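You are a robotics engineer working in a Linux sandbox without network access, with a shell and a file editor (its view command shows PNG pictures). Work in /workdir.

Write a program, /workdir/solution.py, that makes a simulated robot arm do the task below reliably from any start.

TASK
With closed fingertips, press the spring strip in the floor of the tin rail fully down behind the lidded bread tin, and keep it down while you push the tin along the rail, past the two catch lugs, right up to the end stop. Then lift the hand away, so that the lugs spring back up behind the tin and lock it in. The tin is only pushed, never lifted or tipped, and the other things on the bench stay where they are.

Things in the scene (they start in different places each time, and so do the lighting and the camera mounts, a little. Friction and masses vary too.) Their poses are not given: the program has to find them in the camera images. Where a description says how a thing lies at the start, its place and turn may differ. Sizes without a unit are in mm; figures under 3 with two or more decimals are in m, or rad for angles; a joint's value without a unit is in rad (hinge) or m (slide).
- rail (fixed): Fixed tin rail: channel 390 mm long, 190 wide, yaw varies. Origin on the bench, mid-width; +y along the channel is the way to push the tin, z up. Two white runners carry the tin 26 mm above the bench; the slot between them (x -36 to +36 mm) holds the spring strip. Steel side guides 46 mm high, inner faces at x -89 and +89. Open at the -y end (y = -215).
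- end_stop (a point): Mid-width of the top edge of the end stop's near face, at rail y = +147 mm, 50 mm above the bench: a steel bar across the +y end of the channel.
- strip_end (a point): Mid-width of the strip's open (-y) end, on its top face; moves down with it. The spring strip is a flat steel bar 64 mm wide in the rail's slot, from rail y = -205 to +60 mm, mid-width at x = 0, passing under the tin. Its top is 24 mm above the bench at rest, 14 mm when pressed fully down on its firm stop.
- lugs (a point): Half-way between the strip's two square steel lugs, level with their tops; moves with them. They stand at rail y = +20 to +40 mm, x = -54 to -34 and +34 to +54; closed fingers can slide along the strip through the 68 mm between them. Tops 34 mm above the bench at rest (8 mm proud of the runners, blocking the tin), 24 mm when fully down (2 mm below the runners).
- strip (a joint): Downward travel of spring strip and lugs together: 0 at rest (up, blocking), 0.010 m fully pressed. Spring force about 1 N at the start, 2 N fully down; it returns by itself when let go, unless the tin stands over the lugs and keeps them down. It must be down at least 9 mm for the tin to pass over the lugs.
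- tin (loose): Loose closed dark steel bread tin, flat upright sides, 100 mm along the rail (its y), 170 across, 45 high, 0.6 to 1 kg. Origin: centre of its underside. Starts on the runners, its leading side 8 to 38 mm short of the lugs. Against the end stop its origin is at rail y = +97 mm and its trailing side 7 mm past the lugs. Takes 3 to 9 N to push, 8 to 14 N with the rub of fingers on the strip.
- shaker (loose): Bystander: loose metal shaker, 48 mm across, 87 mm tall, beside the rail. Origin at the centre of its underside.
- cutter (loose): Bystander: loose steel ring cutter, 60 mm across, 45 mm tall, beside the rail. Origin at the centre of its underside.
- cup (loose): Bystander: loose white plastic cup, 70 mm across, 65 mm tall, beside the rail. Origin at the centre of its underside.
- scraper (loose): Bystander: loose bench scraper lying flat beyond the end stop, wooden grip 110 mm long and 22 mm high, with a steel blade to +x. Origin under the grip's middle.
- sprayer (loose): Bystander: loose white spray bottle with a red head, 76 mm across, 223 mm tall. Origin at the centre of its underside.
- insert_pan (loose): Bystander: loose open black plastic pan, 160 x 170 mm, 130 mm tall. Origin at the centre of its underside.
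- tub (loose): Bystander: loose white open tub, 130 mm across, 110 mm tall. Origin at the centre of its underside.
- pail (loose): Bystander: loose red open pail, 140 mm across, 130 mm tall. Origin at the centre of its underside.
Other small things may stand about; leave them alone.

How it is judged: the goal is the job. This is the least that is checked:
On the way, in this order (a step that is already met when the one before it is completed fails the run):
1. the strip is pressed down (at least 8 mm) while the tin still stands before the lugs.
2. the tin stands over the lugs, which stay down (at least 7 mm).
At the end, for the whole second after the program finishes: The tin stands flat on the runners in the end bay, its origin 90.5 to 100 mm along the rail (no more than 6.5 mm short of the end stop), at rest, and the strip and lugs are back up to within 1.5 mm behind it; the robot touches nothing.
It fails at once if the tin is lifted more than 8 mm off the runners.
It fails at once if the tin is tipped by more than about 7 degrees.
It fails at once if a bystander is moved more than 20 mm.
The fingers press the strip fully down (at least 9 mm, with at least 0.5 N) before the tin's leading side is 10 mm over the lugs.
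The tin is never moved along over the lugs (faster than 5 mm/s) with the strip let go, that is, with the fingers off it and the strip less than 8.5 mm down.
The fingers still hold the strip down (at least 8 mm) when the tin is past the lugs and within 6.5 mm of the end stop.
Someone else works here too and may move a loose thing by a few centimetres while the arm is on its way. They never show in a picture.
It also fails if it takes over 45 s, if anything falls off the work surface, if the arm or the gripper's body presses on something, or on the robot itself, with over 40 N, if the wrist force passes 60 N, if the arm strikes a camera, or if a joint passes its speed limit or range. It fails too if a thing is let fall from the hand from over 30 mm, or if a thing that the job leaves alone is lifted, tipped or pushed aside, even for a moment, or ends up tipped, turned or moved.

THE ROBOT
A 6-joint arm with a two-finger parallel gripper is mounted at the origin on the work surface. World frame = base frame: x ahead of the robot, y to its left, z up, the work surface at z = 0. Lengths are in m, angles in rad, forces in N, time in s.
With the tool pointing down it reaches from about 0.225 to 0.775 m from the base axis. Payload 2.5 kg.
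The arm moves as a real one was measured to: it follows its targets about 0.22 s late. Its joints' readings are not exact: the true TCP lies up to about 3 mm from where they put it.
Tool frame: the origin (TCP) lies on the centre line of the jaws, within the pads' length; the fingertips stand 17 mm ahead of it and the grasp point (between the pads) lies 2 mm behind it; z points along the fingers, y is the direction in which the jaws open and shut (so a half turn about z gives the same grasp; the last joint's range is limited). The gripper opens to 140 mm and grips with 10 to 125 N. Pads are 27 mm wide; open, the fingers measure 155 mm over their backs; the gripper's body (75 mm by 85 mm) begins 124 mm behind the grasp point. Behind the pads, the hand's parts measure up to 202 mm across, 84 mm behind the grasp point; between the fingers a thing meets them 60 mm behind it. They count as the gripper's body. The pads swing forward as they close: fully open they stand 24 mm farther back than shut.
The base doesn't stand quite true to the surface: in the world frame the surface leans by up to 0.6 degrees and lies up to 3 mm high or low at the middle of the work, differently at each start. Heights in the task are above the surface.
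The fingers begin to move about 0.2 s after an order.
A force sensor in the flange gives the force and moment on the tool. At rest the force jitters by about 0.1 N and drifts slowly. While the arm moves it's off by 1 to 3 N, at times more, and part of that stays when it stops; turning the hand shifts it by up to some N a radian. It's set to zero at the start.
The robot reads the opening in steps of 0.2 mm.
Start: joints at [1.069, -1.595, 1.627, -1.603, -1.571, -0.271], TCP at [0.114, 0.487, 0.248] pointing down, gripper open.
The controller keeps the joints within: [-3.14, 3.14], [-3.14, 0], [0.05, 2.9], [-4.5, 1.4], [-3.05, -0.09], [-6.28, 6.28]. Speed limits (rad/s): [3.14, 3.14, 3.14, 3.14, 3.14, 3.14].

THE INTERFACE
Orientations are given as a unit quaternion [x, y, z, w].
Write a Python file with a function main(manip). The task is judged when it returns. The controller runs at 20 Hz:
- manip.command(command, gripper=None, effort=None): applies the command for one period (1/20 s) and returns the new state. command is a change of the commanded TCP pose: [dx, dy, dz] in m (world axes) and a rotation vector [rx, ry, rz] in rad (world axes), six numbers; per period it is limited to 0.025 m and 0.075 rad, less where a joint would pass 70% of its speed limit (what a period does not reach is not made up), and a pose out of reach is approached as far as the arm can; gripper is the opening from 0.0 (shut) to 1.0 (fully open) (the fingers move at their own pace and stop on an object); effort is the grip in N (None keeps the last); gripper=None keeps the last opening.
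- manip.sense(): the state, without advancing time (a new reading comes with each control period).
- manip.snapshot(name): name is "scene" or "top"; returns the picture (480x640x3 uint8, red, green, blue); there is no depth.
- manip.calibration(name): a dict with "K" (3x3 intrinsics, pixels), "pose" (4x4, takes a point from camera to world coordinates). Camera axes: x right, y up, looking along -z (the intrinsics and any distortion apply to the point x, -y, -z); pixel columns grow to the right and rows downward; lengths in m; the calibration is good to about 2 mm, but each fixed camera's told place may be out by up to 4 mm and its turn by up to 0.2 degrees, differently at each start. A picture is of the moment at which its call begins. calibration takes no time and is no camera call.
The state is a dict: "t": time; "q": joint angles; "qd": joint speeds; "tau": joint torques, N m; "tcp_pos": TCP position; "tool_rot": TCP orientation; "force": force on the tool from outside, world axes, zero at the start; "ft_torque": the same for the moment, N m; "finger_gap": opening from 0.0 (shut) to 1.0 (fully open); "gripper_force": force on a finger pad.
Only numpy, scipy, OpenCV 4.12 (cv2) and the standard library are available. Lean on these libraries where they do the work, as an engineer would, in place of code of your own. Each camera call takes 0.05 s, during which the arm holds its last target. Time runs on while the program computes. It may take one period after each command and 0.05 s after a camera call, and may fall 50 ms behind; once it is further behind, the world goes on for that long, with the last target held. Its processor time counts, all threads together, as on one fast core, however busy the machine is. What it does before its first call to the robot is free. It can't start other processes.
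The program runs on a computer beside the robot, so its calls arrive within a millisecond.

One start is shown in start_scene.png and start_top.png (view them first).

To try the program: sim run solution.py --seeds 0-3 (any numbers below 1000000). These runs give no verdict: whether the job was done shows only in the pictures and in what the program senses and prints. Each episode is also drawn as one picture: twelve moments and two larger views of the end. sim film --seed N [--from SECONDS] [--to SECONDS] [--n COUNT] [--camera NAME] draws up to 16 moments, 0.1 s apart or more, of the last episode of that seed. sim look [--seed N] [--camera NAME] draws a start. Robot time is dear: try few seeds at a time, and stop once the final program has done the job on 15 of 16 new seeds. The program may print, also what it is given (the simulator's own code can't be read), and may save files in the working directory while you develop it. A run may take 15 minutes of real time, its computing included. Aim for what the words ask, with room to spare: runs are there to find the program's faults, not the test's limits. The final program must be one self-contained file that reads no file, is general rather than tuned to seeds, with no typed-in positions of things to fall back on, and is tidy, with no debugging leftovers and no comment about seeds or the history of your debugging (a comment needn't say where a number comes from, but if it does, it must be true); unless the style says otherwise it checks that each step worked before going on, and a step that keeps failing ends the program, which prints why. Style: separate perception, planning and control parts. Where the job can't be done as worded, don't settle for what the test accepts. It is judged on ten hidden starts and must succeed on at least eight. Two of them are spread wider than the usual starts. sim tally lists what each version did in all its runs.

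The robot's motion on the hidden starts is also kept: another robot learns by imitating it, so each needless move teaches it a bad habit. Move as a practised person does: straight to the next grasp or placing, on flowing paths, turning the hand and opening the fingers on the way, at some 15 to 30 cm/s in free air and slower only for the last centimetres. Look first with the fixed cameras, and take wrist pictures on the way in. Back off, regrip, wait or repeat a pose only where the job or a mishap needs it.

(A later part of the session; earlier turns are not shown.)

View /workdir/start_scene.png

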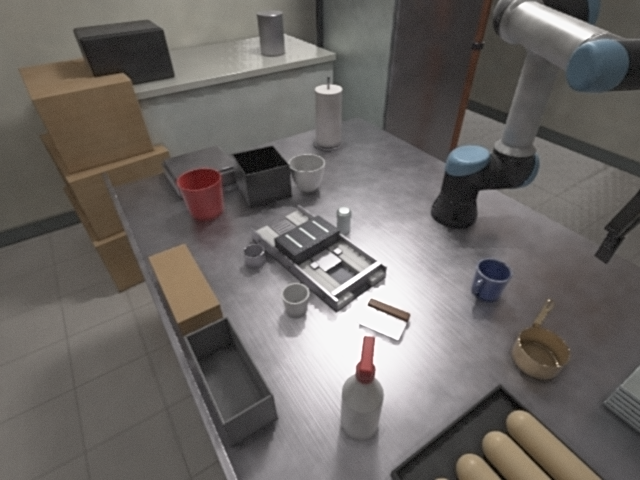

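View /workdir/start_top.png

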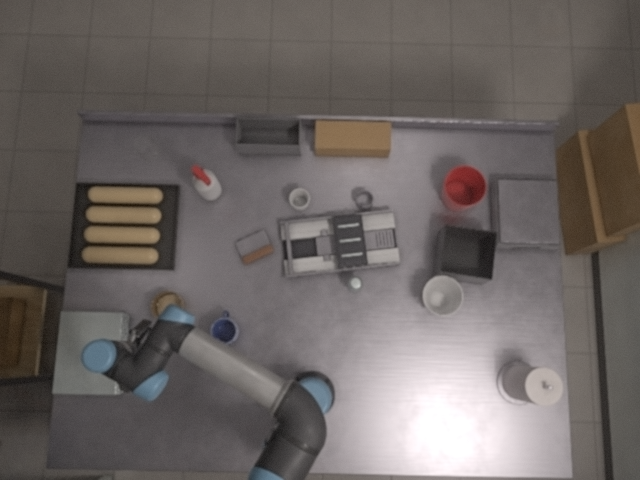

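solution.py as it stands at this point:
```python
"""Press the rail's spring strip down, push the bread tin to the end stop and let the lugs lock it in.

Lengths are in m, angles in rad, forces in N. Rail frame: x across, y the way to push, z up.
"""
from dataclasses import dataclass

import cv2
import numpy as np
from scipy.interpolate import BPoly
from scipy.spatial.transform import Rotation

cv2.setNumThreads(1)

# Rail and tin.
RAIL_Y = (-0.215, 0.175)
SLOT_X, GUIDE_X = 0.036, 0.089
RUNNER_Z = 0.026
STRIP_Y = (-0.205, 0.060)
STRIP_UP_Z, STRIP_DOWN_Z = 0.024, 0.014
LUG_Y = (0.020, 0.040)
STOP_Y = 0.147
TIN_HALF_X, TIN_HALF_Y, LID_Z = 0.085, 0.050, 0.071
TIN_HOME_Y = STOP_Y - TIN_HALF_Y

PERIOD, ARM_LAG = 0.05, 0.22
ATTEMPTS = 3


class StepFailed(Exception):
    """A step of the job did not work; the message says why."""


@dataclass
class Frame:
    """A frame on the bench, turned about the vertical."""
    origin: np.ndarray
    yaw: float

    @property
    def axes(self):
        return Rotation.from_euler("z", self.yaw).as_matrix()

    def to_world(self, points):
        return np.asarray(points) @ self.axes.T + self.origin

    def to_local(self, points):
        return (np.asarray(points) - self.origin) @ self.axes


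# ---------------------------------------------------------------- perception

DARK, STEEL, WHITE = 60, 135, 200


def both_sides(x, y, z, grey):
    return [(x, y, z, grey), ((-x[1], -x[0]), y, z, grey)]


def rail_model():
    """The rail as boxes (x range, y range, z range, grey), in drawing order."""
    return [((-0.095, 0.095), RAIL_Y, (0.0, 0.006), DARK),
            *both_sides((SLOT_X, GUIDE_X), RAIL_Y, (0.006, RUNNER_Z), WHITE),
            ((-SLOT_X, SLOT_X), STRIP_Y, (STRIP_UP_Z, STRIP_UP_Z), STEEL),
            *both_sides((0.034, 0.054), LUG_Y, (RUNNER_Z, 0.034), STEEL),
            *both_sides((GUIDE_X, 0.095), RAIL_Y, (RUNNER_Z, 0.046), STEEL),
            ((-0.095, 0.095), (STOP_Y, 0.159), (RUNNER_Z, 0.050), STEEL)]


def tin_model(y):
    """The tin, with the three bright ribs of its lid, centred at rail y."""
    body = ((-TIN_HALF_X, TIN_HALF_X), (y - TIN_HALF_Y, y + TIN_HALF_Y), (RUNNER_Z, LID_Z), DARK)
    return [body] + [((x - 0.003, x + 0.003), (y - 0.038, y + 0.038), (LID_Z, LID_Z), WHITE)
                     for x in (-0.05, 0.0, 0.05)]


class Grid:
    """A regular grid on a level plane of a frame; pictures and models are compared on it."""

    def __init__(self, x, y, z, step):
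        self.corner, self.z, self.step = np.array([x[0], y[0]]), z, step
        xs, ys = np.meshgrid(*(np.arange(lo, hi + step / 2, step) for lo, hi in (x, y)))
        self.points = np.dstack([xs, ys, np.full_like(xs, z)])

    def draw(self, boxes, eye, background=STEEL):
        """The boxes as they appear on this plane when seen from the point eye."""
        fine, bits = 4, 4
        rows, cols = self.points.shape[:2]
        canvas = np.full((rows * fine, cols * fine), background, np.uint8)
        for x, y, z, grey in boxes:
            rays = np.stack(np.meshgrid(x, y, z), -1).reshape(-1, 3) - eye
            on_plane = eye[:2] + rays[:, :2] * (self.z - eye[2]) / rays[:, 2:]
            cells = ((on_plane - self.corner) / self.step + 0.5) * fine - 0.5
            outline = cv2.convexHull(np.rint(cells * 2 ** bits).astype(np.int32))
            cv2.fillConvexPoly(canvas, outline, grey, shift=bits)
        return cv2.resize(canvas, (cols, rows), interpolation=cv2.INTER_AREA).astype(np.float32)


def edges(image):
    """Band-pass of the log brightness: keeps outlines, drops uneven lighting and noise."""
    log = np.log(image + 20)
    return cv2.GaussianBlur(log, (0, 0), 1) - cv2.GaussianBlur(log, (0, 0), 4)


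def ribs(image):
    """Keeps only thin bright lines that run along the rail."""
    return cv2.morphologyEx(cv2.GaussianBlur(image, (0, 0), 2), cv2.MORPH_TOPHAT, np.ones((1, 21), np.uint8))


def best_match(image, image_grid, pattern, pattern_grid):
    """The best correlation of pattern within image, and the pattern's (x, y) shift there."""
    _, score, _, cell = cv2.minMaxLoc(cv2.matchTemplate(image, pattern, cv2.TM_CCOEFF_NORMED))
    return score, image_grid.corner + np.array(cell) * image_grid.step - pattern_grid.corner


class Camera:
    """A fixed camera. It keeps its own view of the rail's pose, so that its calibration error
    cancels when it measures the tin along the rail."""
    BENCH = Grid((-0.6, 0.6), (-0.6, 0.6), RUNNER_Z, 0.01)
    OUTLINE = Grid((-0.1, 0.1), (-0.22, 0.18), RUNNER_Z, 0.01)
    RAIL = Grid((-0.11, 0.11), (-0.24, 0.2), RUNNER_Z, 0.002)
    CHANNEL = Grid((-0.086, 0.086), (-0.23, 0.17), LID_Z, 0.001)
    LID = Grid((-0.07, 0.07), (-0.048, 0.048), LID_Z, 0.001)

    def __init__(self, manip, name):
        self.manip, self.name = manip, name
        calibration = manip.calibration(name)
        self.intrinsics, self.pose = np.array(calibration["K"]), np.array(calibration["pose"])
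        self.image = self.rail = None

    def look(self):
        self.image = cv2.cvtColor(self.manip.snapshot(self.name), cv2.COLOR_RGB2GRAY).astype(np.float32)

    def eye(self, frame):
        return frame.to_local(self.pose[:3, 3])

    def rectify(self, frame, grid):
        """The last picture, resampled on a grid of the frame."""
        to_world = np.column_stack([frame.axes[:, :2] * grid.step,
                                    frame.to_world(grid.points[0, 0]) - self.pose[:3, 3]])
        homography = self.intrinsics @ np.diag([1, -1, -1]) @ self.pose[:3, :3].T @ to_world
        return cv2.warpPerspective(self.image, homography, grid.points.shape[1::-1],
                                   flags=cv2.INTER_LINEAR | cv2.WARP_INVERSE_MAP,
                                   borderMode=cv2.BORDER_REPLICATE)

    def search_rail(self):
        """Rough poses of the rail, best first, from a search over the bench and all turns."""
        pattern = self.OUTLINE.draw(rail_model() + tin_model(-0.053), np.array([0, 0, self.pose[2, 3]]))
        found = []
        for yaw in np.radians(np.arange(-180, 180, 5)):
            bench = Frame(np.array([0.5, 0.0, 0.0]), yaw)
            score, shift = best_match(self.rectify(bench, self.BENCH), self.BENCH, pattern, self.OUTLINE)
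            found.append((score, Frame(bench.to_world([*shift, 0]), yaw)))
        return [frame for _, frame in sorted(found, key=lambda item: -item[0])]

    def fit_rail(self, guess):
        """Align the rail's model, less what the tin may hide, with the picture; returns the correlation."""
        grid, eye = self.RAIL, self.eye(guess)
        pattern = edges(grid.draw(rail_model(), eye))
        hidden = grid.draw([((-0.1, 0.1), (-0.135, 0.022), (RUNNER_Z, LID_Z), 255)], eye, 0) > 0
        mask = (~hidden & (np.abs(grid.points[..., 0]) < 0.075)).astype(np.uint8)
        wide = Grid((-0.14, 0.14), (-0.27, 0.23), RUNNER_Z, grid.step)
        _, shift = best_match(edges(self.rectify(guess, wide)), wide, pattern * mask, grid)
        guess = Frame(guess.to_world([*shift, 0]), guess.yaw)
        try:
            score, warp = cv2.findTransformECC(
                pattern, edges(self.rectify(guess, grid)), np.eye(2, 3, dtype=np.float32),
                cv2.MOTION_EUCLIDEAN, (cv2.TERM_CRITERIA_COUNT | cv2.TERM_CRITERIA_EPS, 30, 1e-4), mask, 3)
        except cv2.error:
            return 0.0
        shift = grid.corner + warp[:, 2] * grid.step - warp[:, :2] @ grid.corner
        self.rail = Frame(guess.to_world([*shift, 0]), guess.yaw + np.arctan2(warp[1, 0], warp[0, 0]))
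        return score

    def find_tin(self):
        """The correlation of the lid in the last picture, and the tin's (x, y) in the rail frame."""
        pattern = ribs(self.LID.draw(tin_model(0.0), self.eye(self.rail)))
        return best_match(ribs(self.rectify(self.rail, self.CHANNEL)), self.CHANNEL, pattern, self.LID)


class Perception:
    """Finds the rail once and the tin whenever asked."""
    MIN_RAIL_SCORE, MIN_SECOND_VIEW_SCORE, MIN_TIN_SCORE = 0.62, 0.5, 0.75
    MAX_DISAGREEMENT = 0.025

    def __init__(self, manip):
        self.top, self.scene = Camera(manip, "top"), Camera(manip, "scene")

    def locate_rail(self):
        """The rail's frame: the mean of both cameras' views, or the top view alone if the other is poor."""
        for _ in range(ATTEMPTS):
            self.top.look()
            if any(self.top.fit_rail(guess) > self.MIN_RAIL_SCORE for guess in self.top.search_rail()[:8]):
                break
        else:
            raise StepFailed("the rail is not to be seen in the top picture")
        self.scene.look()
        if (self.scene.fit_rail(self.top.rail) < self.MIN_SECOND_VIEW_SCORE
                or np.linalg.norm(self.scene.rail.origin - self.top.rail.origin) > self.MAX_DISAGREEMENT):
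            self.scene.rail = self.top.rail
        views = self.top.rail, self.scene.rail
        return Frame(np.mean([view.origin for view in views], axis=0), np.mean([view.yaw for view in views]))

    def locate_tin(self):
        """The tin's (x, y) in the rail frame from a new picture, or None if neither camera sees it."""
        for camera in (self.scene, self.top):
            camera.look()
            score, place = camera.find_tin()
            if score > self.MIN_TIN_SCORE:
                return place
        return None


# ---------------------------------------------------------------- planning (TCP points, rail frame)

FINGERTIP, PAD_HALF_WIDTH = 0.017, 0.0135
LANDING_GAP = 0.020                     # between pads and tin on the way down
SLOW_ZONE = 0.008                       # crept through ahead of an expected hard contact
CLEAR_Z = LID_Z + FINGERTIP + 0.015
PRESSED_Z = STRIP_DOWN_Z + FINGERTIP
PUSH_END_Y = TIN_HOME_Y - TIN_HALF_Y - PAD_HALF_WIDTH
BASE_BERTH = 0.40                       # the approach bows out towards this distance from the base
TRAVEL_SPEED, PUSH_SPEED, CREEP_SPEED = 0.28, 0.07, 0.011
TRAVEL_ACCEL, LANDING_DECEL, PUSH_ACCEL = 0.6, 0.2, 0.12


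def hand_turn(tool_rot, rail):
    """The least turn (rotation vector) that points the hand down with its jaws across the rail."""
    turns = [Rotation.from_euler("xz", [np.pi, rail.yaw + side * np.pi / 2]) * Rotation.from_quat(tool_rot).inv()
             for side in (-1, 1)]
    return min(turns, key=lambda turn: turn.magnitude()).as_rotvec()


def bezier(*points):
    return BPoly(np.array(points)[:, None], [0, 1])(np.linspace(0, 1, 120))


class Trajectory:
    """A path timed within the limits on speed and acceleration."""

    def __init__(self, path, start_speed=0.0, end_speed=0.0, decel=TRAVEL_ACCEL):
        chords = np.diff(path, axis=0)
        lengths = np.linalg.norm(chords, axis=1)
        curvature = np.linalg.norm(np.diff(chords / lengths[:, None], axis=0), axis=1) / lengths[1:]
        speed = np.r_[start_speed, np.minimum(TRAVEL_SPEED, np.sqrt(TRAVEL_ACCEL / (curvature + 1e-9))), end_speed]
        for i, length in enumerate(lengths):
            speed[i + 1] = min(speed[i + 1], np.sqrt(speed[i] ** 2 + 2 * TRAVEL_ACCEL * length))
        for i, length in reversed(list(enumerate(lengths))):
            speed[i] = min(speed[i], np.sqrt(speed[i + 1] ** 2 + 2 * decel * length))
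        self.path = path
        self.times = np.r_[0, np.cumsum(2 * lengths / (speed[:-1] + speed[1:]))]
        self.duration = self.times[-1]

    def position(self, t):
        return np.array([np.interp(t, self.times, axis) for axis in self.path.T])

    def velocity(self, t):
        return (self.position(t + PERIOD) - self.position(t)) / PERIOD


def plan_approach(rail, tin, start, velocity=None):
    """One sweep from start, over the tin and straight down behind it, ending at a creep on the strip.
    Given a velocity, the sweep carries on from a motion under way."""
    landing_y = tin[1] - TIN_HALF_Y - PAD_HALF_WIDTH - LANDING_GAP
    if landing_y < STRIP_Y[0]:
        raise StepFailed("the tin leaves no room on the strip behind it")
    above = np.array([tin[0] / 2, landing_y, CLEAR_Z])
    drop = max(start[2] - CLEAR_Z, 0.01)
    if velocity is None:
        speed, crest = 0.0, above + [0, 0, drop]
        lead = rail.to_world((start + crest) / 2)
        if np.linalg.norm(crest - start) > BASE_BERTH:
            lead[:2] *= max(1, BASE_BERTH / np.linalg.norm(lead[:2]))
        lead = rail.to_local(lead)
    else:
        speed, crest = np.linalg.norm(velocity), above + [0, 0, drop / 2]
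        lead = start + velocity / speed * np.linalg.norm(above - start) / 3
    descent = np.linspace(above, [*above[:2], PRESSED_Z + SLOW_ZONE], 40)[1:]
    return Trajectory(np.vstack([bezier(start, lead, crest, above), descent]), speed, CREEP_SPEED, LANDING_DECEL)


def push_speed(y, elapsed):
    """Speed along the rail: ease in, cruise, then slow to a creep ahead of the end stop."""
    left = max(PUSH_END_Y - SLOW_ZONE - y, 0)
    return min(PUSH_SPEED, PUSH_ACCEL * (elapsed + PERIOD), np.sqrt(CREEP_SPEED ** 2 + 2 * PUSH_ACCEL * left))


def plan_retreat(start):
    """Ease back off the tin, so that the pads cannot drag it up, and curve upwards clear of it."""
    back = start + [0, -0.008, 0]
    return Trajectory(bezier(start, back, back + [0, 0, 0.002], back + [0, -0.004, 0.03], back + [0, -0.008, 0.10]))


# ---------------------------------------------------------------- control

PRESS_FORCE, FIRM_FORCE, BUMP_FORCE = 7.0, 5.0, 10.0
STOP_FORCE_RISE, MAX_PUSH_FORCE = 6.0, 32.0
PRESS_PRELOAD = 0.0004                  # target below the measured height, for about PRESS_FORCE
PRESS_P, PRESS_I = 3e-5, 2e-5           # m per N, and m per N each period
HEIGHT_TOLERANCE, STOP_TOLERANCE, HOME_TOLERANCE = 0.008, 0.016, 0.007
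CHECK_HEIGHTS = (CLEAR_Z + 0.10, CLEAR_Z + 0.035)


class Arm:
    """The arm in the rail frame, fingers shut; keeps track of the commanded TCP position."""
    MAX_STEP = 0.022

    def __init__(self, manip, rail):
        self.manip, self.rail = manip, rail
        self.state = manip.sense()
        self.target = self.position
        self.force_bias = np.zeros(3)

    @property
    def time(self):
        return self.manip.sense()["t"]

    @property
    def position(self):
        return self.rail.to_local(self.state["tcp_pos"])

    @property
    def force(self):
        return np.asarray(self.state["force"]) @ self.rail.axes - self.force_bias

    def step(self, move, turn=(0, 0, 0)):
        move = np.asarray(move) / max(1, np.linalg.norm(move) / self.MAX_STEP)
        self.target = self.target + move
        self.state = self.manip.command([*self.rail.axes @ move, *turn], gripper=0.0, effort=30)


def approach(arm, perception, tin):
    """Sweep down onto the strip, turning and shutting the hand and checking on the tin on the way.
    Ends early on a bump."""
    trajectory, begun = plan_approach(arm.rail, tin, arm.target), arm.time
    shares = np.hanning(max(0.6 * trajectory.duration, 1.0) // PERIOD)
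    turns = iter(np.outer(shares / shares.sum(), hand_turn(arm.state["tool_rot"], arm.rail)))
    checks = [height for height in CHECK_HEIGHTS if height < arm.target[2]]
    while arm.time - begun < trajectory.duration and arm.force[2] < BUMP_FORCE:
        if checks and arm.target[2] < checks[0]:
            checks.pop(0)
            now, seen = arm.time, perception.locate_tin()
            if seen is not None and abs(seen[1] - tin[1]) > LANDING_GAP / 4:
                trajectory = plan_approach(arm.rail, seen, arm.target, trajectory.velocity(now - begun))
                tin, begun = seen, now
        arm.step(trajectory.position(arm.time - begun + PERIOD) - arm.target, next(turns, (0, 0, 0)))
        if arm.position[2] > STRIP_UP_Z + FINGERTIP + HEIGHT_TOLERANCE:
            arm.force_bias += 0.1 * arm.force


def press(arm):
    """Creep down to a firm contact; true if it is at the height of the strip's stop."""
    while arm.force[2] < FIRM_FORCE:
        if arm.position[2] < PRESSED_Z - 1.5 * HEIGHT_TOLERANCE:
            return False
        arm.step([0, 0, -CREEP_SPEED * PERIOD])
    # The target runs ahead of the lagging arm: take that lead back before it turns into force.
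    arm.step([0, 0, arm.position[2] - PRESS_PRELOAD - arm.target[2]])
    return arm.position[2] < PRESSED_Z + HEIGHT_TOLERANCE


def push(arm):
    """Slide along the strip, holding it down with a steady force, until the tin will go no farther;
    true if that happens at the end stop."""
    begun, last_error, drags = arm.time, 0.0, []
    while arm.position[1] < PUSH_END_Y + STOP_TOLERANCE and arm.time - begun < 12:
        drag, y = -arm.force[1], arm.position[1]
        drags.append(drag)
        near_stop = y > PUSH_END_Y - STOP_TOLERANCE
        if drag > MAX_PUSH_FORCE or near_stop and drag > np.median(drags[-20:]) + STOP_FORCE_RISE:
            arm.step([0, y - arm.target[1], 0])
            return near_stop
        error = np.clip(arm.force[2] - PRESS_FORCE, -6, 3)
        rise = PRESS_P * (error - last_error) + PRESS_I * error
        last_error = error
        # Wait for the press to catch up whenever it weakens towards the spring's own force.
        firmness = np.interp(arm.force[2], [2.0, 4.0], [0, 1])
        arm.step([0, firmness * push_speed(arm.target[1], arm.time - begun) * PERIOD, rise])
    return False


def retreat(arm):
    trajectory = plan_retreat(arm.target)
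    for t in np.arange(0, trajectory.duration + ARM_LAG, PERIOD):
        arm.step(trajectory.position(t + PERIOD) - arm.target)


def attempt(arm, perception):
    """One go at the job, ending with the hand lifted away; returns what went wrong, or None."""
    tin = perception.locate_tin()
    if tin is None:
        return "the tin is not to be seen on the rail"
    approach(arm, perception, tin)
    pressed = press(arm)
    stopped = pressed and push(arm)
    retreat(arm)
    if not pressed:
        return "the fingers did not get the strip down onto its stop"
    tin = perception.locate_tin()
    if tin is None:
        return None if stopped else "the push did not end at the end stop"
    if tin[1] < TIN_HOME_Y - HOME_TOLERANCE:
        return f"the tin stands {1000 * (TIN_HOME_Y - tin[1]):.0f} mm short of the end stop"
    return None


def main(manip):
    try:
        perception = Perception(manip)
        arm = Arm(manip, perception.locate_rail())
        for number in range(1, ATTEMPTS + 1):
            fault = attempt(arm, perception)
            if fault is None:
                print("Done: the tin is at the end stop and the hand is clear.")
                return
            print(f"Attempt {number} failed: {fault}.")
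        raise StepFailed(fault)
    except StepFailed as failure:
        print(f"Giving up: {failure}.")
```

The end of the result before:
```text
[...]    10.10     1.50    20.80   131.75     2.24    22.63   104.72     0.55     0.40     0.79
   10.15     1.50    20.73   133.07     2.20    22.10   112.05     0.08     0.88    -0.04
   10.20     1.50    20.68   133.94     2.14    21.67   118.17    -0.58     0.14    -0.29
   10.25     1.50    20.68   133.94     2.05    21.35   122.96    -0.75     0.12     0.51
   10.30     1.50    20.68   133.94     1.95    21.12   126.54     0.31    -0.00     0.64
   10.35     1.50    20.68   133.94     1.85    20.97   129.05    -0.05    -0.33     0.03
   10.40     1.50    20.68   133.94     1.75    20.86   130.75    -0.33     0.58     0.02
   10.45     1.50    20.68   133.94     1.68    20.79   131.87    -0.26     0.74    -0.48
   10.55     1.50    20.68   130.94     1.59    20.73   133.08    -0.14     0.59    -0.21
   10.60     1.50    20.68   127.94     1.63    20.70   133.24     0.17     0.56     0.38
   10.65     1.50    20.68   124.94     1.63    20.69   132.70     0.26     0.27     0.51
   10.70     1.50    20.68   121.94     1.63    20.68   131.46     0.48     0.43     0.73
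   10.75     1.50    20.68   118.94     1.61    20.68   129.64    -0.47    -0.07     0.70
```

```bash
cd /workdir; python3 - <<'E'
s=open('solution.py').read()
def r(a,b):
    global s
    assert s.count(a)==1,a
    s=s.replace(a,b)
r("def push(arm):","def push(arm, stop_rise):")
r("""until the tin will go no farther;
    true if""","""until the drag jumps by stop_rise;
    true if""")
r("np.median(drags[-20:]) + STOP_FORCE_RISE","np.median(drags[-20:]) + stop_rise")
r("""        error = np.clip(arm.force[2] - PRESS_FORCE, -6, 3)
""","""        # The landing's force peak fades by itself, so the regulator starts one lag later.
        error = np.clip(arm.force[2] - PRESS_FORCE, -6, 3) if arm.time - begun > ARM_LAG else 0.0
""")
r("def attempt(arm, perception):","def attempt(arm, perception, stop_rise):")
r("and push(arm)","and push(arm, stop_rise)")
r("attempt(arm, perception)\n","attempt(arm, perception, number * STOP_FORCE_RISE)\n")
r("0.008, 0.016, 0.007","0.008, 0.016, 0.005")
open('solution.py','w').write(s)
E
sed -i 's/def pu(a):/def pu(a,x):/; s/_pu(a)/_pu(a,x)/' wrap.txt; cat solution.py wrap.txt > dbg.py; sim run dbg.py --seeds 10-17 | grep -v drawn
```

```text
seed 10: ran (11.8 s)
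  peaks (forces smoothed over 0.04 s; joint_speed as a share of its limit): {'wrist_N': 22.82, 'joint_speed': 0.25}
  printed:
    id 14310
    top 0.89 [572. -29.] -12.4
    scene 0.82 [571. -27.] -11.9
    push True t 5.2-9.3 z0 32.4 z1 33.5 yend 34.3 | fz min 5.3 max 18.1 drag med 10.3 bias [-0.  -0.1  0.1]
    Done: the tin is at the end stop and the hand is clear.
    s t0.1 0.96 [  1. -65.] | s t2.9 0.96 [  1. -65.] | s t3.4 0.96 [  1. -65.] | s t10.5 0.97 [ 3. 95.]
seed 11: ran (11.95 s)
  peaks (forces smoothed over 0.04 s; joint_speed as a share of its limit): {'wrist_N': 22.99, 'joint_speed': 0.25}
  printed:
    id 13878
    top 0.83 [ 548. -101.] -16.2
    scene 0.73 [553. -98.] -16.0
    push True t 5.5-9.4 z0 29.6 z1 29.8 yend 35.8 | fz min 4.6 max 17.1 drag med 9.1 bias [-0.1 -0.2  0.2]
    Done: the tin is at the end stop and the hand is clear.
    s t0.1 0.96 [ -1. -41.] | s t3.0 0.95 [ -1. -40.] | s t3.5 0.94 [ -1. -41.] | s t10.7 0.94 [-1. 96.]
seed 12: ran (11.15 s)
  peaks (forces smoothed over 0.04 s; joint_speed as a share of its limit): {'wrist_N': 21.58, 'joint_speed': 0.26}
  printed:
    id 87010
    top 0.8 [481.   8.] -11.3
    scene 0.76 [478.   8.] -11.2
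    push True t 4.8-8.7 z0 32.9 z1 32.9 yend 32.0 | fz min 4.9 max 18.5 drag med 8.3 bias [-0.7  0.1  0. ]
    Done: the tin is at the end stop and the hand is clear.
    s t0.1 0.90 [  1. -62.] | s t2.6 0.91 [  1. -62.] | s t3.1 0.90 [  1. -62.] | s t9.8 0.93 [ 1. 96.]
seed 13: ran (11.2 s)
  peaks (forces smoothed over 0.04 s; joint_speed as a share of its limit): {'wrist_N': 22.2, 'joint_speed': 0.25}
  printed:
    id 70801
    top 0.75 [592.  95.] -8.4
    scene 0.76 [582.  95.] -8.0
    push True t 5.0-8.7 z0 31.5 z1 32.5 yend 34.6 | fz min 5.5 max 21.4 drag med 10.1 bias [0.3 0.1 0.3]
    Done: the tin is at the end stop and the hand is clear.
    s t0.1 0.97 [  0. -40.] | s t2.6 0.97 [  0. -40.] | s t3.0 0.97 [  0. -40.] | s t9.9 0.97 [ 0. 96.]
seed 14: ran (11.15 s)
  peaks (forces smoothed over 0.04 s; joint_speed as a share of its limit): {'wrist_N': 19.19, 'joint_speed': 0.35}
  printed:
    id 33802
    top 0.75 [521.  18.] 11.9
    scene 0.76 [524.  20.] 12.4
    push True t 5.1-8.7 z0 32.0 z1 31.8 yend 30.5 | fz min 3.4 max 19.7 drag med 8.0 bias [ 0.4  0.1 -0.1]
    Done: the tin is at the end stop and the hand is clear.
    s t0.1 0.91 [  2. -52.] | s t2.8 0.91 [  2. -52.] | s t3.2 0.91 [  2. -51.] | s t9.8 0.90 [ 3. 96.]
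seed 15: ran (11.55 s)
  peaks (forces smoothed over 0.04 s; joint_speed as a share of its limit): {'wrist_N': 23.46, 'joint_speed': 0.25}
  printed:
    id 38689
    top 0.74 [516. -29.] -16.4
    scene 0.81 [516. -28.] -16.3
    push True t 5.4-9.1 z0 28.3 z1 30.2 yend 31.2 | fz min 4.4 max 17.2 drag med 10.7 bias [-0.4 -0.1  0.4]
    Done: the tin is at the end stop and the hand is clear.
    s t0.1 0.94 [  2. -54.] | s t2.8 0.92 [  2. -55.] | s t3.2 0.92 [  2. -55.] | s t10.2 0.93 [ 4. 95.]
seed 16: ran (11.75 s)
  peaks (forces smoothed over 0.04 s; joint_speed as a share of its limit): {'wrist_N': 19.97, 'joint_speed': 0.28}
  printed:
    id 65592
    top 0.84 [520. -60.] -5.5
    scene 0.53 [517. -48.] -5.7
    push True t 5.0-9.2 z0 34.8 z1 34.8 yend 34.9 | fz min 4.5 max 20.0 drag med 9.3 bias [ 0.3 -0.4  0.2]
    Done: the tin is at the end stop and the hand is clear.
    s t0.1 0.94 [  5. -70.] | s t3.0 0.94 [  5. -70.] | s t3.5 0.94 [  5. -70.] | s t10.4 0.94 [ 6. 95.]
seed 17: ran (11.6 s)
  peaks (forces smoothed over 0.04 s; joint_speed as a share of its limit): {'wrist_N': 22.0, 'joint_speed': 0.29}
  printed:
    id 58910
    top 0.86 [494. -87.] -4.7
    scene 0.64 [499. -92.] -4.3
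    push True t 5.3-9.1 z0 31.3 z1 33.3 yend 31.6 | fz min 5.2 max 19.5 drag med 9.9 bias [-0.1  0.   0.2]
    Done: the tin is at the end stop and the hand is clear.
    s t0.1 0.94 [  1. -57.] | s t3.0 0.94 [  1. -56.] | s t3.5 0.95 [  1. -57.] | s t10.3 0.96 [ 1. 96.]
8 run
```

```bash
cd /workdir; ls pics; cp pics/film_*_16.png v.png; sim look --seed 16 --camera scene; awk '$1>5&&$1<9.3' logs/33802.txt | awk 'NR%2'
```

View /workdir/v.png

```text
film_11_0.png
film_11_1.png
film_11_2.png
film_19_10.png
film_19_11.png
film_19_12.png
film_19_13.png
film_19_14.png
film_19_15.png
film_19_16.png
film_19_17.png
film_7_0.png
film_8_0.png
picture: /workdir/pics/look_1.png
    5.05     1.00  -135.50    31.93     1.22  -135.64    32.07    -5.05     3.63    17.13
    5.15     1.00  -134.60    31.93     1.27  -135.63    32.08    -5.62     3.86    17.13
    5.25     1.00  -132.50    31.93     1.23  -135.44    32.31    -3.59     0.65    11.65
    5.35     1.00  -129.20    32.02     1.20  -135.05    32.51    -1.85    -6.05     6.17
    5.45     1.00  -124.70    31.85     1.31  -133.02    32.56    -0.66    -5.32     5.20
    5.55     1.00  -119.00    31.76     1.34  -129.81    32.53     0.01    -5.69     4.44
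    5.65     1.00  -112.20    31.63     1.37  -125.52    32.51    -0.24    -5.11     4.49
    5.75     1.00  -105.20    31.59     1.38  -120.08    32.44     0.03    -5.61     5.80
    5.85     1.00   -98.20    31.53     1.41  -113.94    32.39    -0.54    -6.70     4.95
    5.95     1.00   -91.20    31.42     1.44  -107.28    32.36    -0.50    -6.90     5.44
    6.05     1.00   -84.20    31.40     1.48  -100.47    32.32    -0.21    -7.69     5.98
    6.15     1.00   -77.20    31.35     1.52   -93.56    32.29    -0.11    -7.12     5.42
    6.25     1.00   -70.20    31.29     1.54   -86.61    32.25     0.26    -7.06     5.99
    6.35     1.00   -63.20    31.27     1.56   -79.67    32.22    -1.15    -7.28     6.57
    6.45     1.00   -56.20    31.24     1.58   -72.70    32.19     0.26    -7.40     6.22
    6.55     1.00   -49.20    31.22     1.64   -65.76    32.21     0.24    -8.13     6.97
    6.65     1.00   -42.20    31.24     1.64   -58.77    32.17     0.38    -8.07     7.25
    6.75     1.00   -35.20    31.25     1.64   -51.78    32.16    -0.00    -7.59     6.45
    6.85     1.00   -28.20    31.18     1.63   -44.76    32.12    -0.40    -8.27     5.60
    6.95     1.00   -21.20    31.13     1.63   -37.77    32.09    -0.57    -8.15     6.09
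    7.05     1.00   -14.20    31.14     1.64   -30.79    32.05    -0.57    -8.81     6.12
    7.15     1.00    -7.20    31.12     1.65   -23.79    32.02     0.37    -9.15     7.04
    7.25     1.00    -0.20    31.10     1.66   -16.78    32.00     0.12    -8.86     6.37
    7.35     1.00     6.80    31.10     1.66    -9.75    31.97    -0.30    -8.51     7.00
    7.45     1.00    13.27    31.09     1.66    -2.74    31.94    -0.51    -8.59     6.40
    7.55     1.00    18.48    31.08     1.65     4.10    31.91    -0.66    -8.29     6.61
    7.65     1.00    22.41    31.04     1.64    10.30    31.88    -0.55    -7.92     5.99
    7.75     1.00    25.01    30.99     1.63    15.49    31.85     0.03    -7.67     6.47
    7.85     1.00    26.33    30.98     1.62    19.50    31.83    -0.31    -8.31     7.10
    7.95     1.00    27.43    31.02     1.62    22.29    31.81     0.21    -8.23     6.80
    8.05     1.00    28.53    30.98     1.61    24.20    31.81     0.47    -8.12     6.40
    8.15     1.00    29.63    30.97     1.61    25.64    31.80     0.15    -8.05     7.09
    8.25     1.00    30.73    30.98     1.62    26.87    31.80    -0.06    -8.42     6.62
    8.35     1.00    31.83    30.98     1.62    28.04    31.79    -0.77    -7.73     7.53
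    8.45     1.00    32.93    31.01     1.63    29.12    31.79    -0.25    -8.57     6.83
    8.55     1.00    34.03    30.98     1.65    30.26    31.78     0.71    -8.36     5.97
    8.65     1.00    30.43    30.94     1.64    30.53    31.82     0.85   -18.63     3.39
    8.75     1.00    27.45    31.20     1.63    30.29    31.80     0.28   -12.87     5.92
    8.85     1.00    23.58    35.57     1.58    29.77    31.80    -0.19     1.81     7.82
    8.95     1.00    21.23    46.80     1.13    27.64    32.96     0.42     2.26     0.89
    9.05     1.00    19.27    64.19     0.97    24.70    38.35    -0.55     1.56     0.09
    9.15     1.00    17.33    87.07     0.99    22.00    49.06     0.25     0.21    -1.92
    9.25     1.00    15.91   106.99     1.27    19.67    65.26    -0.42     0.29    -0.69
```

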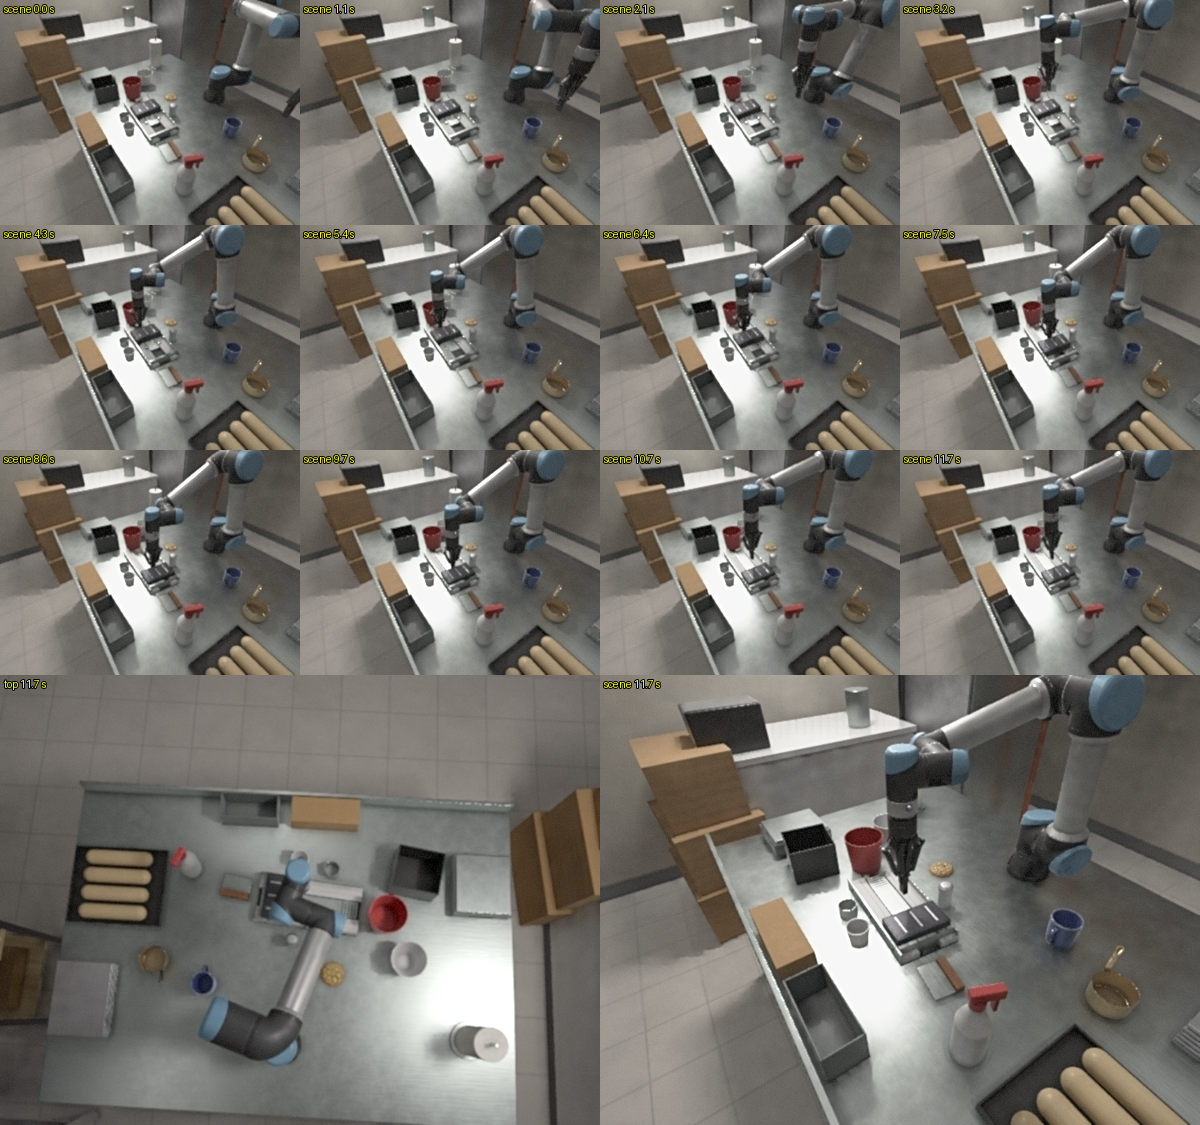

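```bash
cd /workdir; python3 - <<'E'
s=open('solution.py').read()
def r(a,b):
    global s
    assert s.count(a)==1,a
    s=s.replace(a,b)
r('''with the picture; returns the correlation."""''','''with the picture: (correlation, frame)."""''')
r("            return 0.0\n","            return 0.0, guess\n")
r('''        self.rail = Frame(guess.to_world([*shift, 0]), guess.yaw + np.arctan2(warp[1, 0], warp[0, 0]))
        return score
''','''        return score, Frame(guess.to_world([*shift, 0]), guess.yaw + np.arctan2(warp[1, 0], warp[0, 0]))
''')
r("MIN_RAIL_SCORE, MIN_SECOND_VIEW_SCORE, MIN_TIN_SCORE = 0.62, 0.5, 0.75","MIN_RAIL_SCORE, MIN_TIN_SCORE = 0.5, 0.75")
a=s.index("            if any(self.top.fit_rail");b=s.index("    def locate_tin")
s=s[:a]+'''            score, self.top.rail = max(map(self.top.fit_rail, self.top.search_rail()[:6]), key=lambda fit: fit[0])
            if score > self.MIN_RAIL_SCORE:
                break
        else:
            raise StepFailed("the rail is not to be seen in the top picture")
        first = self.top.rail
        self.scene.look()
        score, second = self.scene.fit_rail(first)
        if score > self.MIN_RAIL_SCORE and np.linalg.norm(second.origin - first.origin) < self.MAX_DISAGREEMENT:
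            self.scene.rail = second
            return Frame((first.origin + second.origin) / 2, (first.yaw + second.yaw) / 2)
        self.align_views_by_tin()
        return first

    def align_views_by_tin(self):
        """Give the scene camera the top camera's rail, shifted so that both see the tin at one place."""
        rail = self.scene.rail = self.top.rail
        (top_score, top_tin), (scene_score, scene_tin) = self.top.find_tin(), self.scene.find_tin()
        if min(top_score, scene_score) > self.MIN_TIN_SCORE:
            self.scene.rail = Frame(rail.to_world([*(scene_tin - top_tin), 0]), rail.yaw)

'''+s[b:]
open('solution.py','w').write(s)
w=open('wrap.txt').read()
w=w.replace("print(s.name,round(r,2),np.round(s.rail.origin[:2]*1e3),np.degrees(s.rail.yaw).round(1))","print('%s %.2f@%.0f'%(s.name[0],r[0],np.degrees(r[1].yaw)),end=' ' if s.name=='top' else ' %s\\n'%np.round(r[1].origin*1e3))")
open('wrap.txt','w').write(w)
E
cat > inj.txt <<'E'

_m2=main
def main(m):
    k=int(abs(m.calibration('top')['pose'][0][3])*1e7)%100000
    _l=Perception.locate_tin;n=[0]
    def l(s):
        n[0]+=1;r=_l(s)
        return r+[0,.04] if n[0]<={75390:1,87137:2}.get(k,0) else r
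    Perception.locate_tin=l
    if k==83217:
        Perception.MAX_DISAGREEMENT=0
        g=globals();_p=push;e=PUSH_END_Y
        def p(a,x):
            g['PUSH_END_Y']=e-(.04 if x<7 else 0);return _p(a,x)
        g['push']=p
    _m2(m)
E
cat solution.py wrap.txt inj.txt > dbg.py; sim run dbg.py --seeds 0-2 | grep -v drawn;  awk '$1>3.1&&$1<5' logs/87137.txt | awk 'NR%2'
```

```text
seed 0: ran (11.82 s, 0.07 s of it while the program computed)
  peaks (forces smoothed over 0.04 s; joint_speed as a share of its limit): {'wrist_N': 21.86, 'joint_speed': 0.25}
  printed:
    id 75390
    t 0.85@-17 t 0.84@-17 t 0.84@-17 t 0.32@164 t 0.34@165 t 0.33@-30 s 0.84@-17 [ 536. -128.    0.]
    push True t 5.3-9.3 z0 33.4 z1 34.7 yend 36.8 | fz min 4.3 max 16.4 drag med 10.1 bias [ 0.4  0.  -0.1]
    Done: the tin is at the end stop and the hand is clear.
    s t0.2 0.95 [  2. -42.] | s t3.0 0.95 [  2. -42.] | s t3.6 0.95 [  2. -42.] | s t10.5 0.96 [ 4. 95.]
seed 1: ran (11.42 s, 0.07 s of it while the program computed)
  peaks (forces smoothed over 0.04 s; joint_speed as a share of its limit): {'wrist_N': 22.27, 'joint_speed': 0.36}
  printed:
    id 87137
    t 0.87@15 t 0.87@15 t 0.87@15 t 0.34@-165 t 0.25@-161 t 0.23@-169 s 0.71@16 [546.  22.   0.]
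    push True t 5.6-8.9 z0 30.9 z1 31.8 yend 27.6 | fz min 3.3 max 20.8 drag med 9.6 bias [2.8 2.  0.1]
    Done: the tin is at the end stop and the hand is clear.
    s t0.2 0.94 [  0. -54.] | s t2.8 0.92 [  0. -53.] | s t3.2 0.92 [  0. -53.] | s t10.1 0.95 [ 1. 97.]
seed 2: ran (17.76 s, 0.06 s of it while the program computed)
  peaks (forces smoothed over 0.04 s; joint_speed as a share of its limit): {'wrist_N': 29.82, 'joint_speed': 0.25}
  printed:
    id 83217
    t 0.83@-14 t 0.82@-14 t 0.33@164 t 0.00@170 t 0.82@-14 t 0.00@160 s 0.74@-14 [491. -20.   0.]
    push False t 5.3-9.8 z0 30.2 z1 31.9 yend 9.6 | fz min 5.7 max 22.4 drag med 11.5 bias [ 0.2 -0.3  0.2]
    Attempt 1 failed: the tin stands 24 mm short of the end stop.
    push True t 13.2-15.3 z0 31.4 z1 32.1 yend 32.9 | fz min 5.0 max 25.9 drag med 10.4 bias [ 0.2 -0.2  0.3]
    Done: the tin is at the end stop and the hand is clear.
    t t0.2 0.93 [ -1. -46.] | s t0.2 0.95 [ -8. -41.] | s t0.2 0.96 [ -1. -46.] | s t2.8 0.95 [ -1. -46.] | s t3.3 0.95 [ -1. -46.] | s t11.0 0.93 [-4. 73.] | s t11.1 0.93 [-4. 73.] | s t16.5 0.96 [-2. 95.]
3 run
    3.12    -4.20   -88.02   142.25   -18.58   -53.07   176.21     1.35    -0.85     0.25
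    3.27    -1.33   -97.88   125.71    -8.53   -76.78   153.21     0.27    -0.48    -1.33
    3.37    -0.54  -109.79   119.75    -4.73   -87.05   140.34    -0.17     0.71    -0.57
    3.47    -0.19  -121.06   115.81    -2.45   -97.31   130.15     0.37     0.22    -0.29
    3.57    -0.04  -130.16   111.83    -1.14  -108.18   122.93    -0.39    -0.04    -0.99
    3.67    -0.00  -135.77   106.37    -0.45  -118.52   117.51    -0.23     0.27    -0.12
    3.77     0.00  -136.50    98.49    -0.12  -126.96   112.38     0.19     0.58    -0.51
    3.87     0.00  -136.50    85.53     0.03  -132.21   106.19    -0.33    -0.16     0.41
    3.97     0.00  -136.50    72.84     0.15  -134.77    97.36    -0.14    -0.13    -0.38
    4.07     0.00  -136.50    62.15     0.17  -135.87    86.31     0.75     0.52     0.34
    4.17     0.00  -136.50    53.47     0.15  -136.30    75.03    -0.31     0.05     0.08
    4.27     0.00  -136.50    46.80     0.11  -136.46    64.75     0.24    -0.25     0.24
    4.37     0.00  -136.50    42.12     0.07  -136.51    56.09     0.01    -0.29     0.52
    4.47     0.00  -136.50    39.57     0.02  -136.51    49.21    -0.10    -0.04    -0.29
    4.57     0.00  -136.50    38.45     0.03  -136.52    44.35     0.48     0.11    -0.12
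    4.67     0.00  -136.50    37.35    -0.02  -136.49    41.25    -0.42     0.14     1.26
    4.77     0.00  -136.50    36.25    -0.01  -136.49    39.31    -0.41     0.87     1.65
    4.87     0.00  -136.50    35.15    -0.01  -136.50    37.85    -0.24     0.25     2.05
    4.97     0.00  -136.50    34.05    -0.01  -136.50    36.60    -0.96    -0.06     1.79
```

```bash
cd /workdir; python3 - <<'E'
s=open('solution.py').read()
a=s.index("    if tin[1] < TIN_HOME_Y - HOME");b=s.index("def main")
s=s[:a]+'''    gap = TIN_HOME_Y - tin[1]
    print(f"The tin is seen {1000 * gap:.0f} mm from the end stop, which was {'' if stopped else 'not '}felt.")
    return None if gap <= HOME_TOLERANCE else "the tin stands short of the end stop"


'''+s[b:]
open('solution.py','w').write(s)
E
sim run solution.py --seeds 100-115 | grep -v -e drawn -e printed: | sed 's/peaks.*limit)://' | paste - - - -
python3 - <<'E'
import cv2,glob,numpy as np
o=[cv2.imread(glob.glob(f'pics/film_*_{s}.png')[0])[760:1040,740:1080] for s in range(100,116)]
cv2.imwrite('v.png',cv2.resize(np.vstack([np.hstack(o[i:i+4]) for i in range(0,16,4)]),None,fx=1.35,fy=1.35,interpolation=cv2.INTER_CUBIC))
E
sim tally
```

View /workdir/v.png

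```text
seed 100: ran (12.35 s, 0.05 s of it while the program computed)	   {'wrist_N': 23.8, 'joint_speed': 0.25}	    The tin is seen 2 mm from the end stop, which was felt.	    Done: the tin is at the end stop and the hand is clear.
seed 101: ran (11.8 s)	   {'wrist_N': 21.28, 'joint_speed': 0.32}	    The tin is seen -0 mm from the end stop, which was felt.	    Done: the tin is at the end stop and the hand is clear.
seed 102: ran (11.74 s, 0.14 s of it while the program computed)	   {'wrist_N': 23.42, 'joint_speed': 0.27}	    The tin is seen 1 mm from the end stop, which was felt.	    Done: the tin is at the end stop and the hand is clear.
seed 103: ran (11.9 s)	   {'wrist_N': 19.55, 'joint_speed': 0.36}	    The tin is seen -0 mm from the end stop, which was felt.	    Done: the tin is at the end stop and the hand is clear.
seed 104: ran (11.59 s, 0.09 s of it while the program computed)	   {'wrist_N': 24.5, 'joint_speed': 0.23}	    The tin is seen 1 mm from the end stop, which was felt.	    Done: the tin is at the end stop and the hand is clear.
seed 105: ran (11.35 s)	   {'wrist_N': 24.9, 'joint_speed': 0.31}	    The tin is seen 2 mm from the end stop, which was felt.	    Done: the tin is at the end stop and the hand is clear.
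seed 106: ran (12.51 s, 0.06 s of it while the program computed)	   {'wrist_N': 23.12, 'joint_speed': 0.3}	    The tin is seen 1 mm from the end stop, which was felt.	    Done: the tin is at the end stop and the hand is clear.
seed 107: ran (12.24 s, 0.09 s of it while the program computed)	   {'wrist_N': 20.15, 'joint_speed': 0.34}	    The tin is seen -0 mm from the end stop, which was felt.	    Done: the tin is at the end stop and the hand is clear.
seed 108: ran (11.95 s)	   {'wrist_N': 24.11, 'joint_speed': 0.29}	    The tin is seen 1 mm from the end stop, which was felt.	    Done: the tin is at the end stop and the hand is clear.
seed 109: ran (12.55 s, 0.05 s of it while the program computed)	   {'wrist_N': 22.22, 'joint_speed': 0.27}	    The tin is seen -0 mm from the end stop, which was felt.	    Done: the tin is at the end stop and the hand is clear.
seed 110: ran (11.31 s, 0.06 s of it while the program computed)	   {'wrist_N': 21.99, 'joint_speed': 0.31}	    The tin is seen 1 mm from the end stop, which was felt.	    Done: the tin is at the end stop and the hand is clear.
seed 111: ran (12.72 s, 0.07 s of it while the program computed)	   {'wrist_N': 19.64, 'joint_speed': 0.33}	    The tin is seen -1 mm from the end stop, which was felt.	    Done: the tin is at the end stop and the hand is clear.
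seed 112: ran (11.63 s, 0.08 s of it while the program computed)	   {'wrist_N': 25.61, 'joint_speed': 0.24}	    The tin is seen 2 mm from the end stop, which was felt.	    Done: the tin is at the end stop and the hand is clear.
seed 113: ran (11.42 s, 0.07 s of it while the program computed)	   {'wrist_N': 21.46, 'joint_speed': 0.32}	    The tin is seen 1 mm from the end stop, which was felt.	    Done: the tin is at the end stop and the hand is clear.
seed 114: ran (12.12 s, 0.07 s of it while the program computed)	   {'wrist_N': 21.15, 'joint_speed': 0.33}	    The tin is seen -0 mm from the end stop, which was felt.	    Done: the tin is at the end stop and the hand is clear.
seed 115: ran (12.47 s, 0.12 s of it while the program computed)	   {'wrist_N': 19.76, 'joint_speed': 0.34}	    The tin is seen 1 mm from the end stop, which was felt.	    Done: the tin is at the end stop and the hand is clear.
16 run			
version 1, probe.py: 6 runs, on seeds 0-5; peak wrist force 0 N, highest fall 0 mm, largest shift of a thing to be left alone 0 mm
version 2, exp.py: 1 runs, on seeds 0; peak wrist force 60 N, highest fall 0 mm, largest shift of a thing to be left alone 0 mm
version 3, exp.py: 1 runs, on seeds 0; peak wrist force 60 N, highest fall 0 mm, largest shift of a thing to be left alone 0 mm
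version 4, dbg.py: 3 runs, on seeds 0-2; peak wrist force 31 N, highest fall 0 mm, largest shift of a thing to be left alone 0 mm
version 5, dbg.py: 8 runs, on seeds 10-17; peak wrist force 24 N, highest fall 0 mm, largest shift of a thing to be left alone 0 mm
version 6, dbg.py: 3 runs, on seeds 0-2; peak wrist force 30 N, highest fall 0 mm, largest shift of a thing to be left alone 0 mm
version 7, solution.py as it stands: 16 runs, on seeds 100-115; peak wrist force 26 N, highest fall 0 mm, largest shift of a thing to be left alone 0 mm
```

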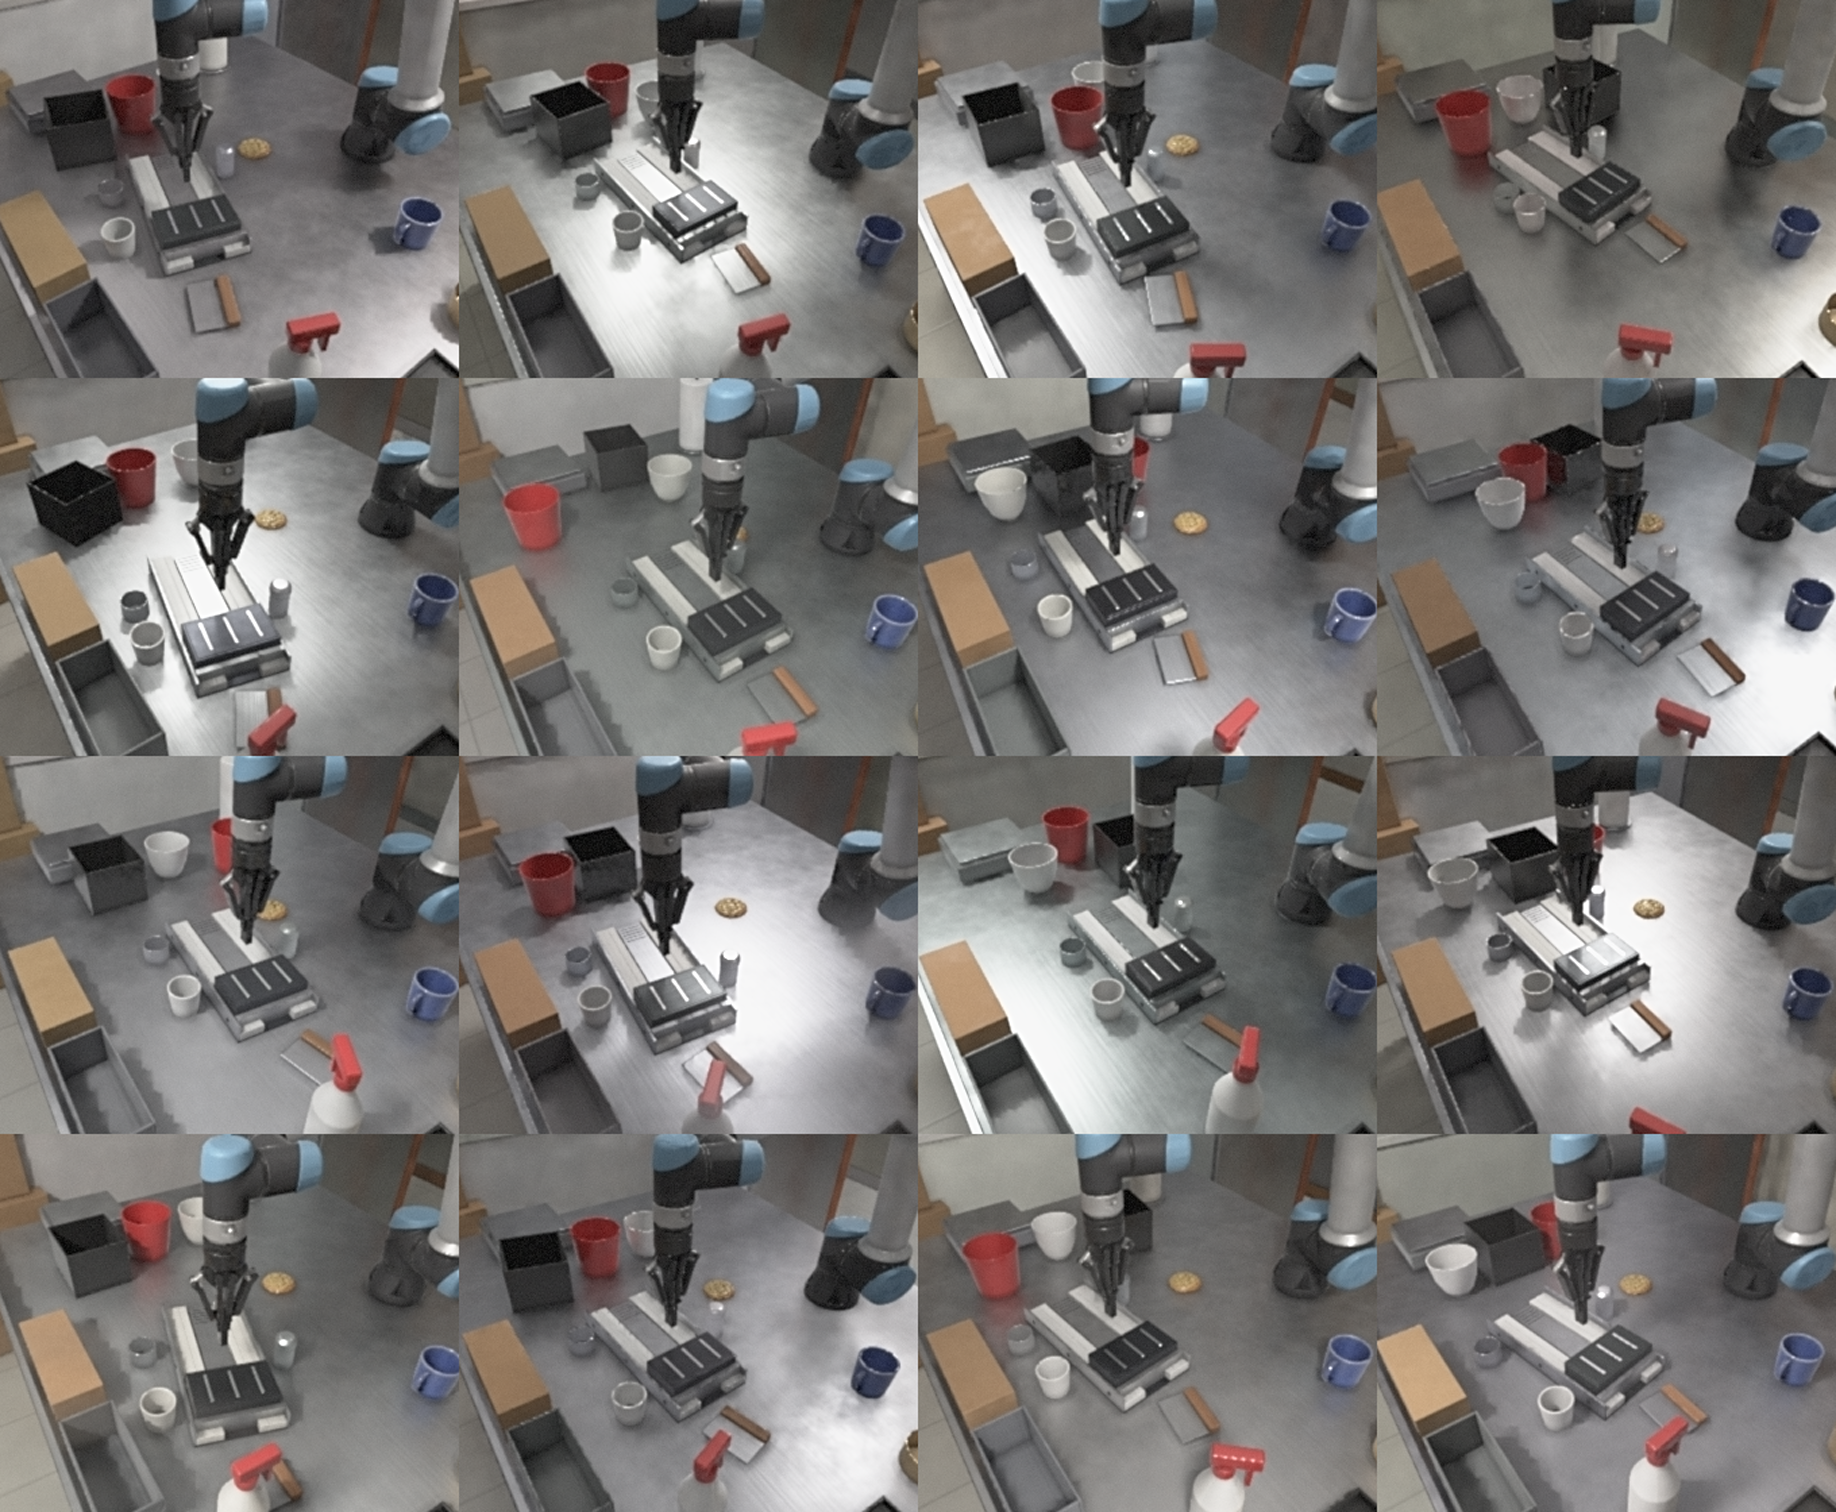

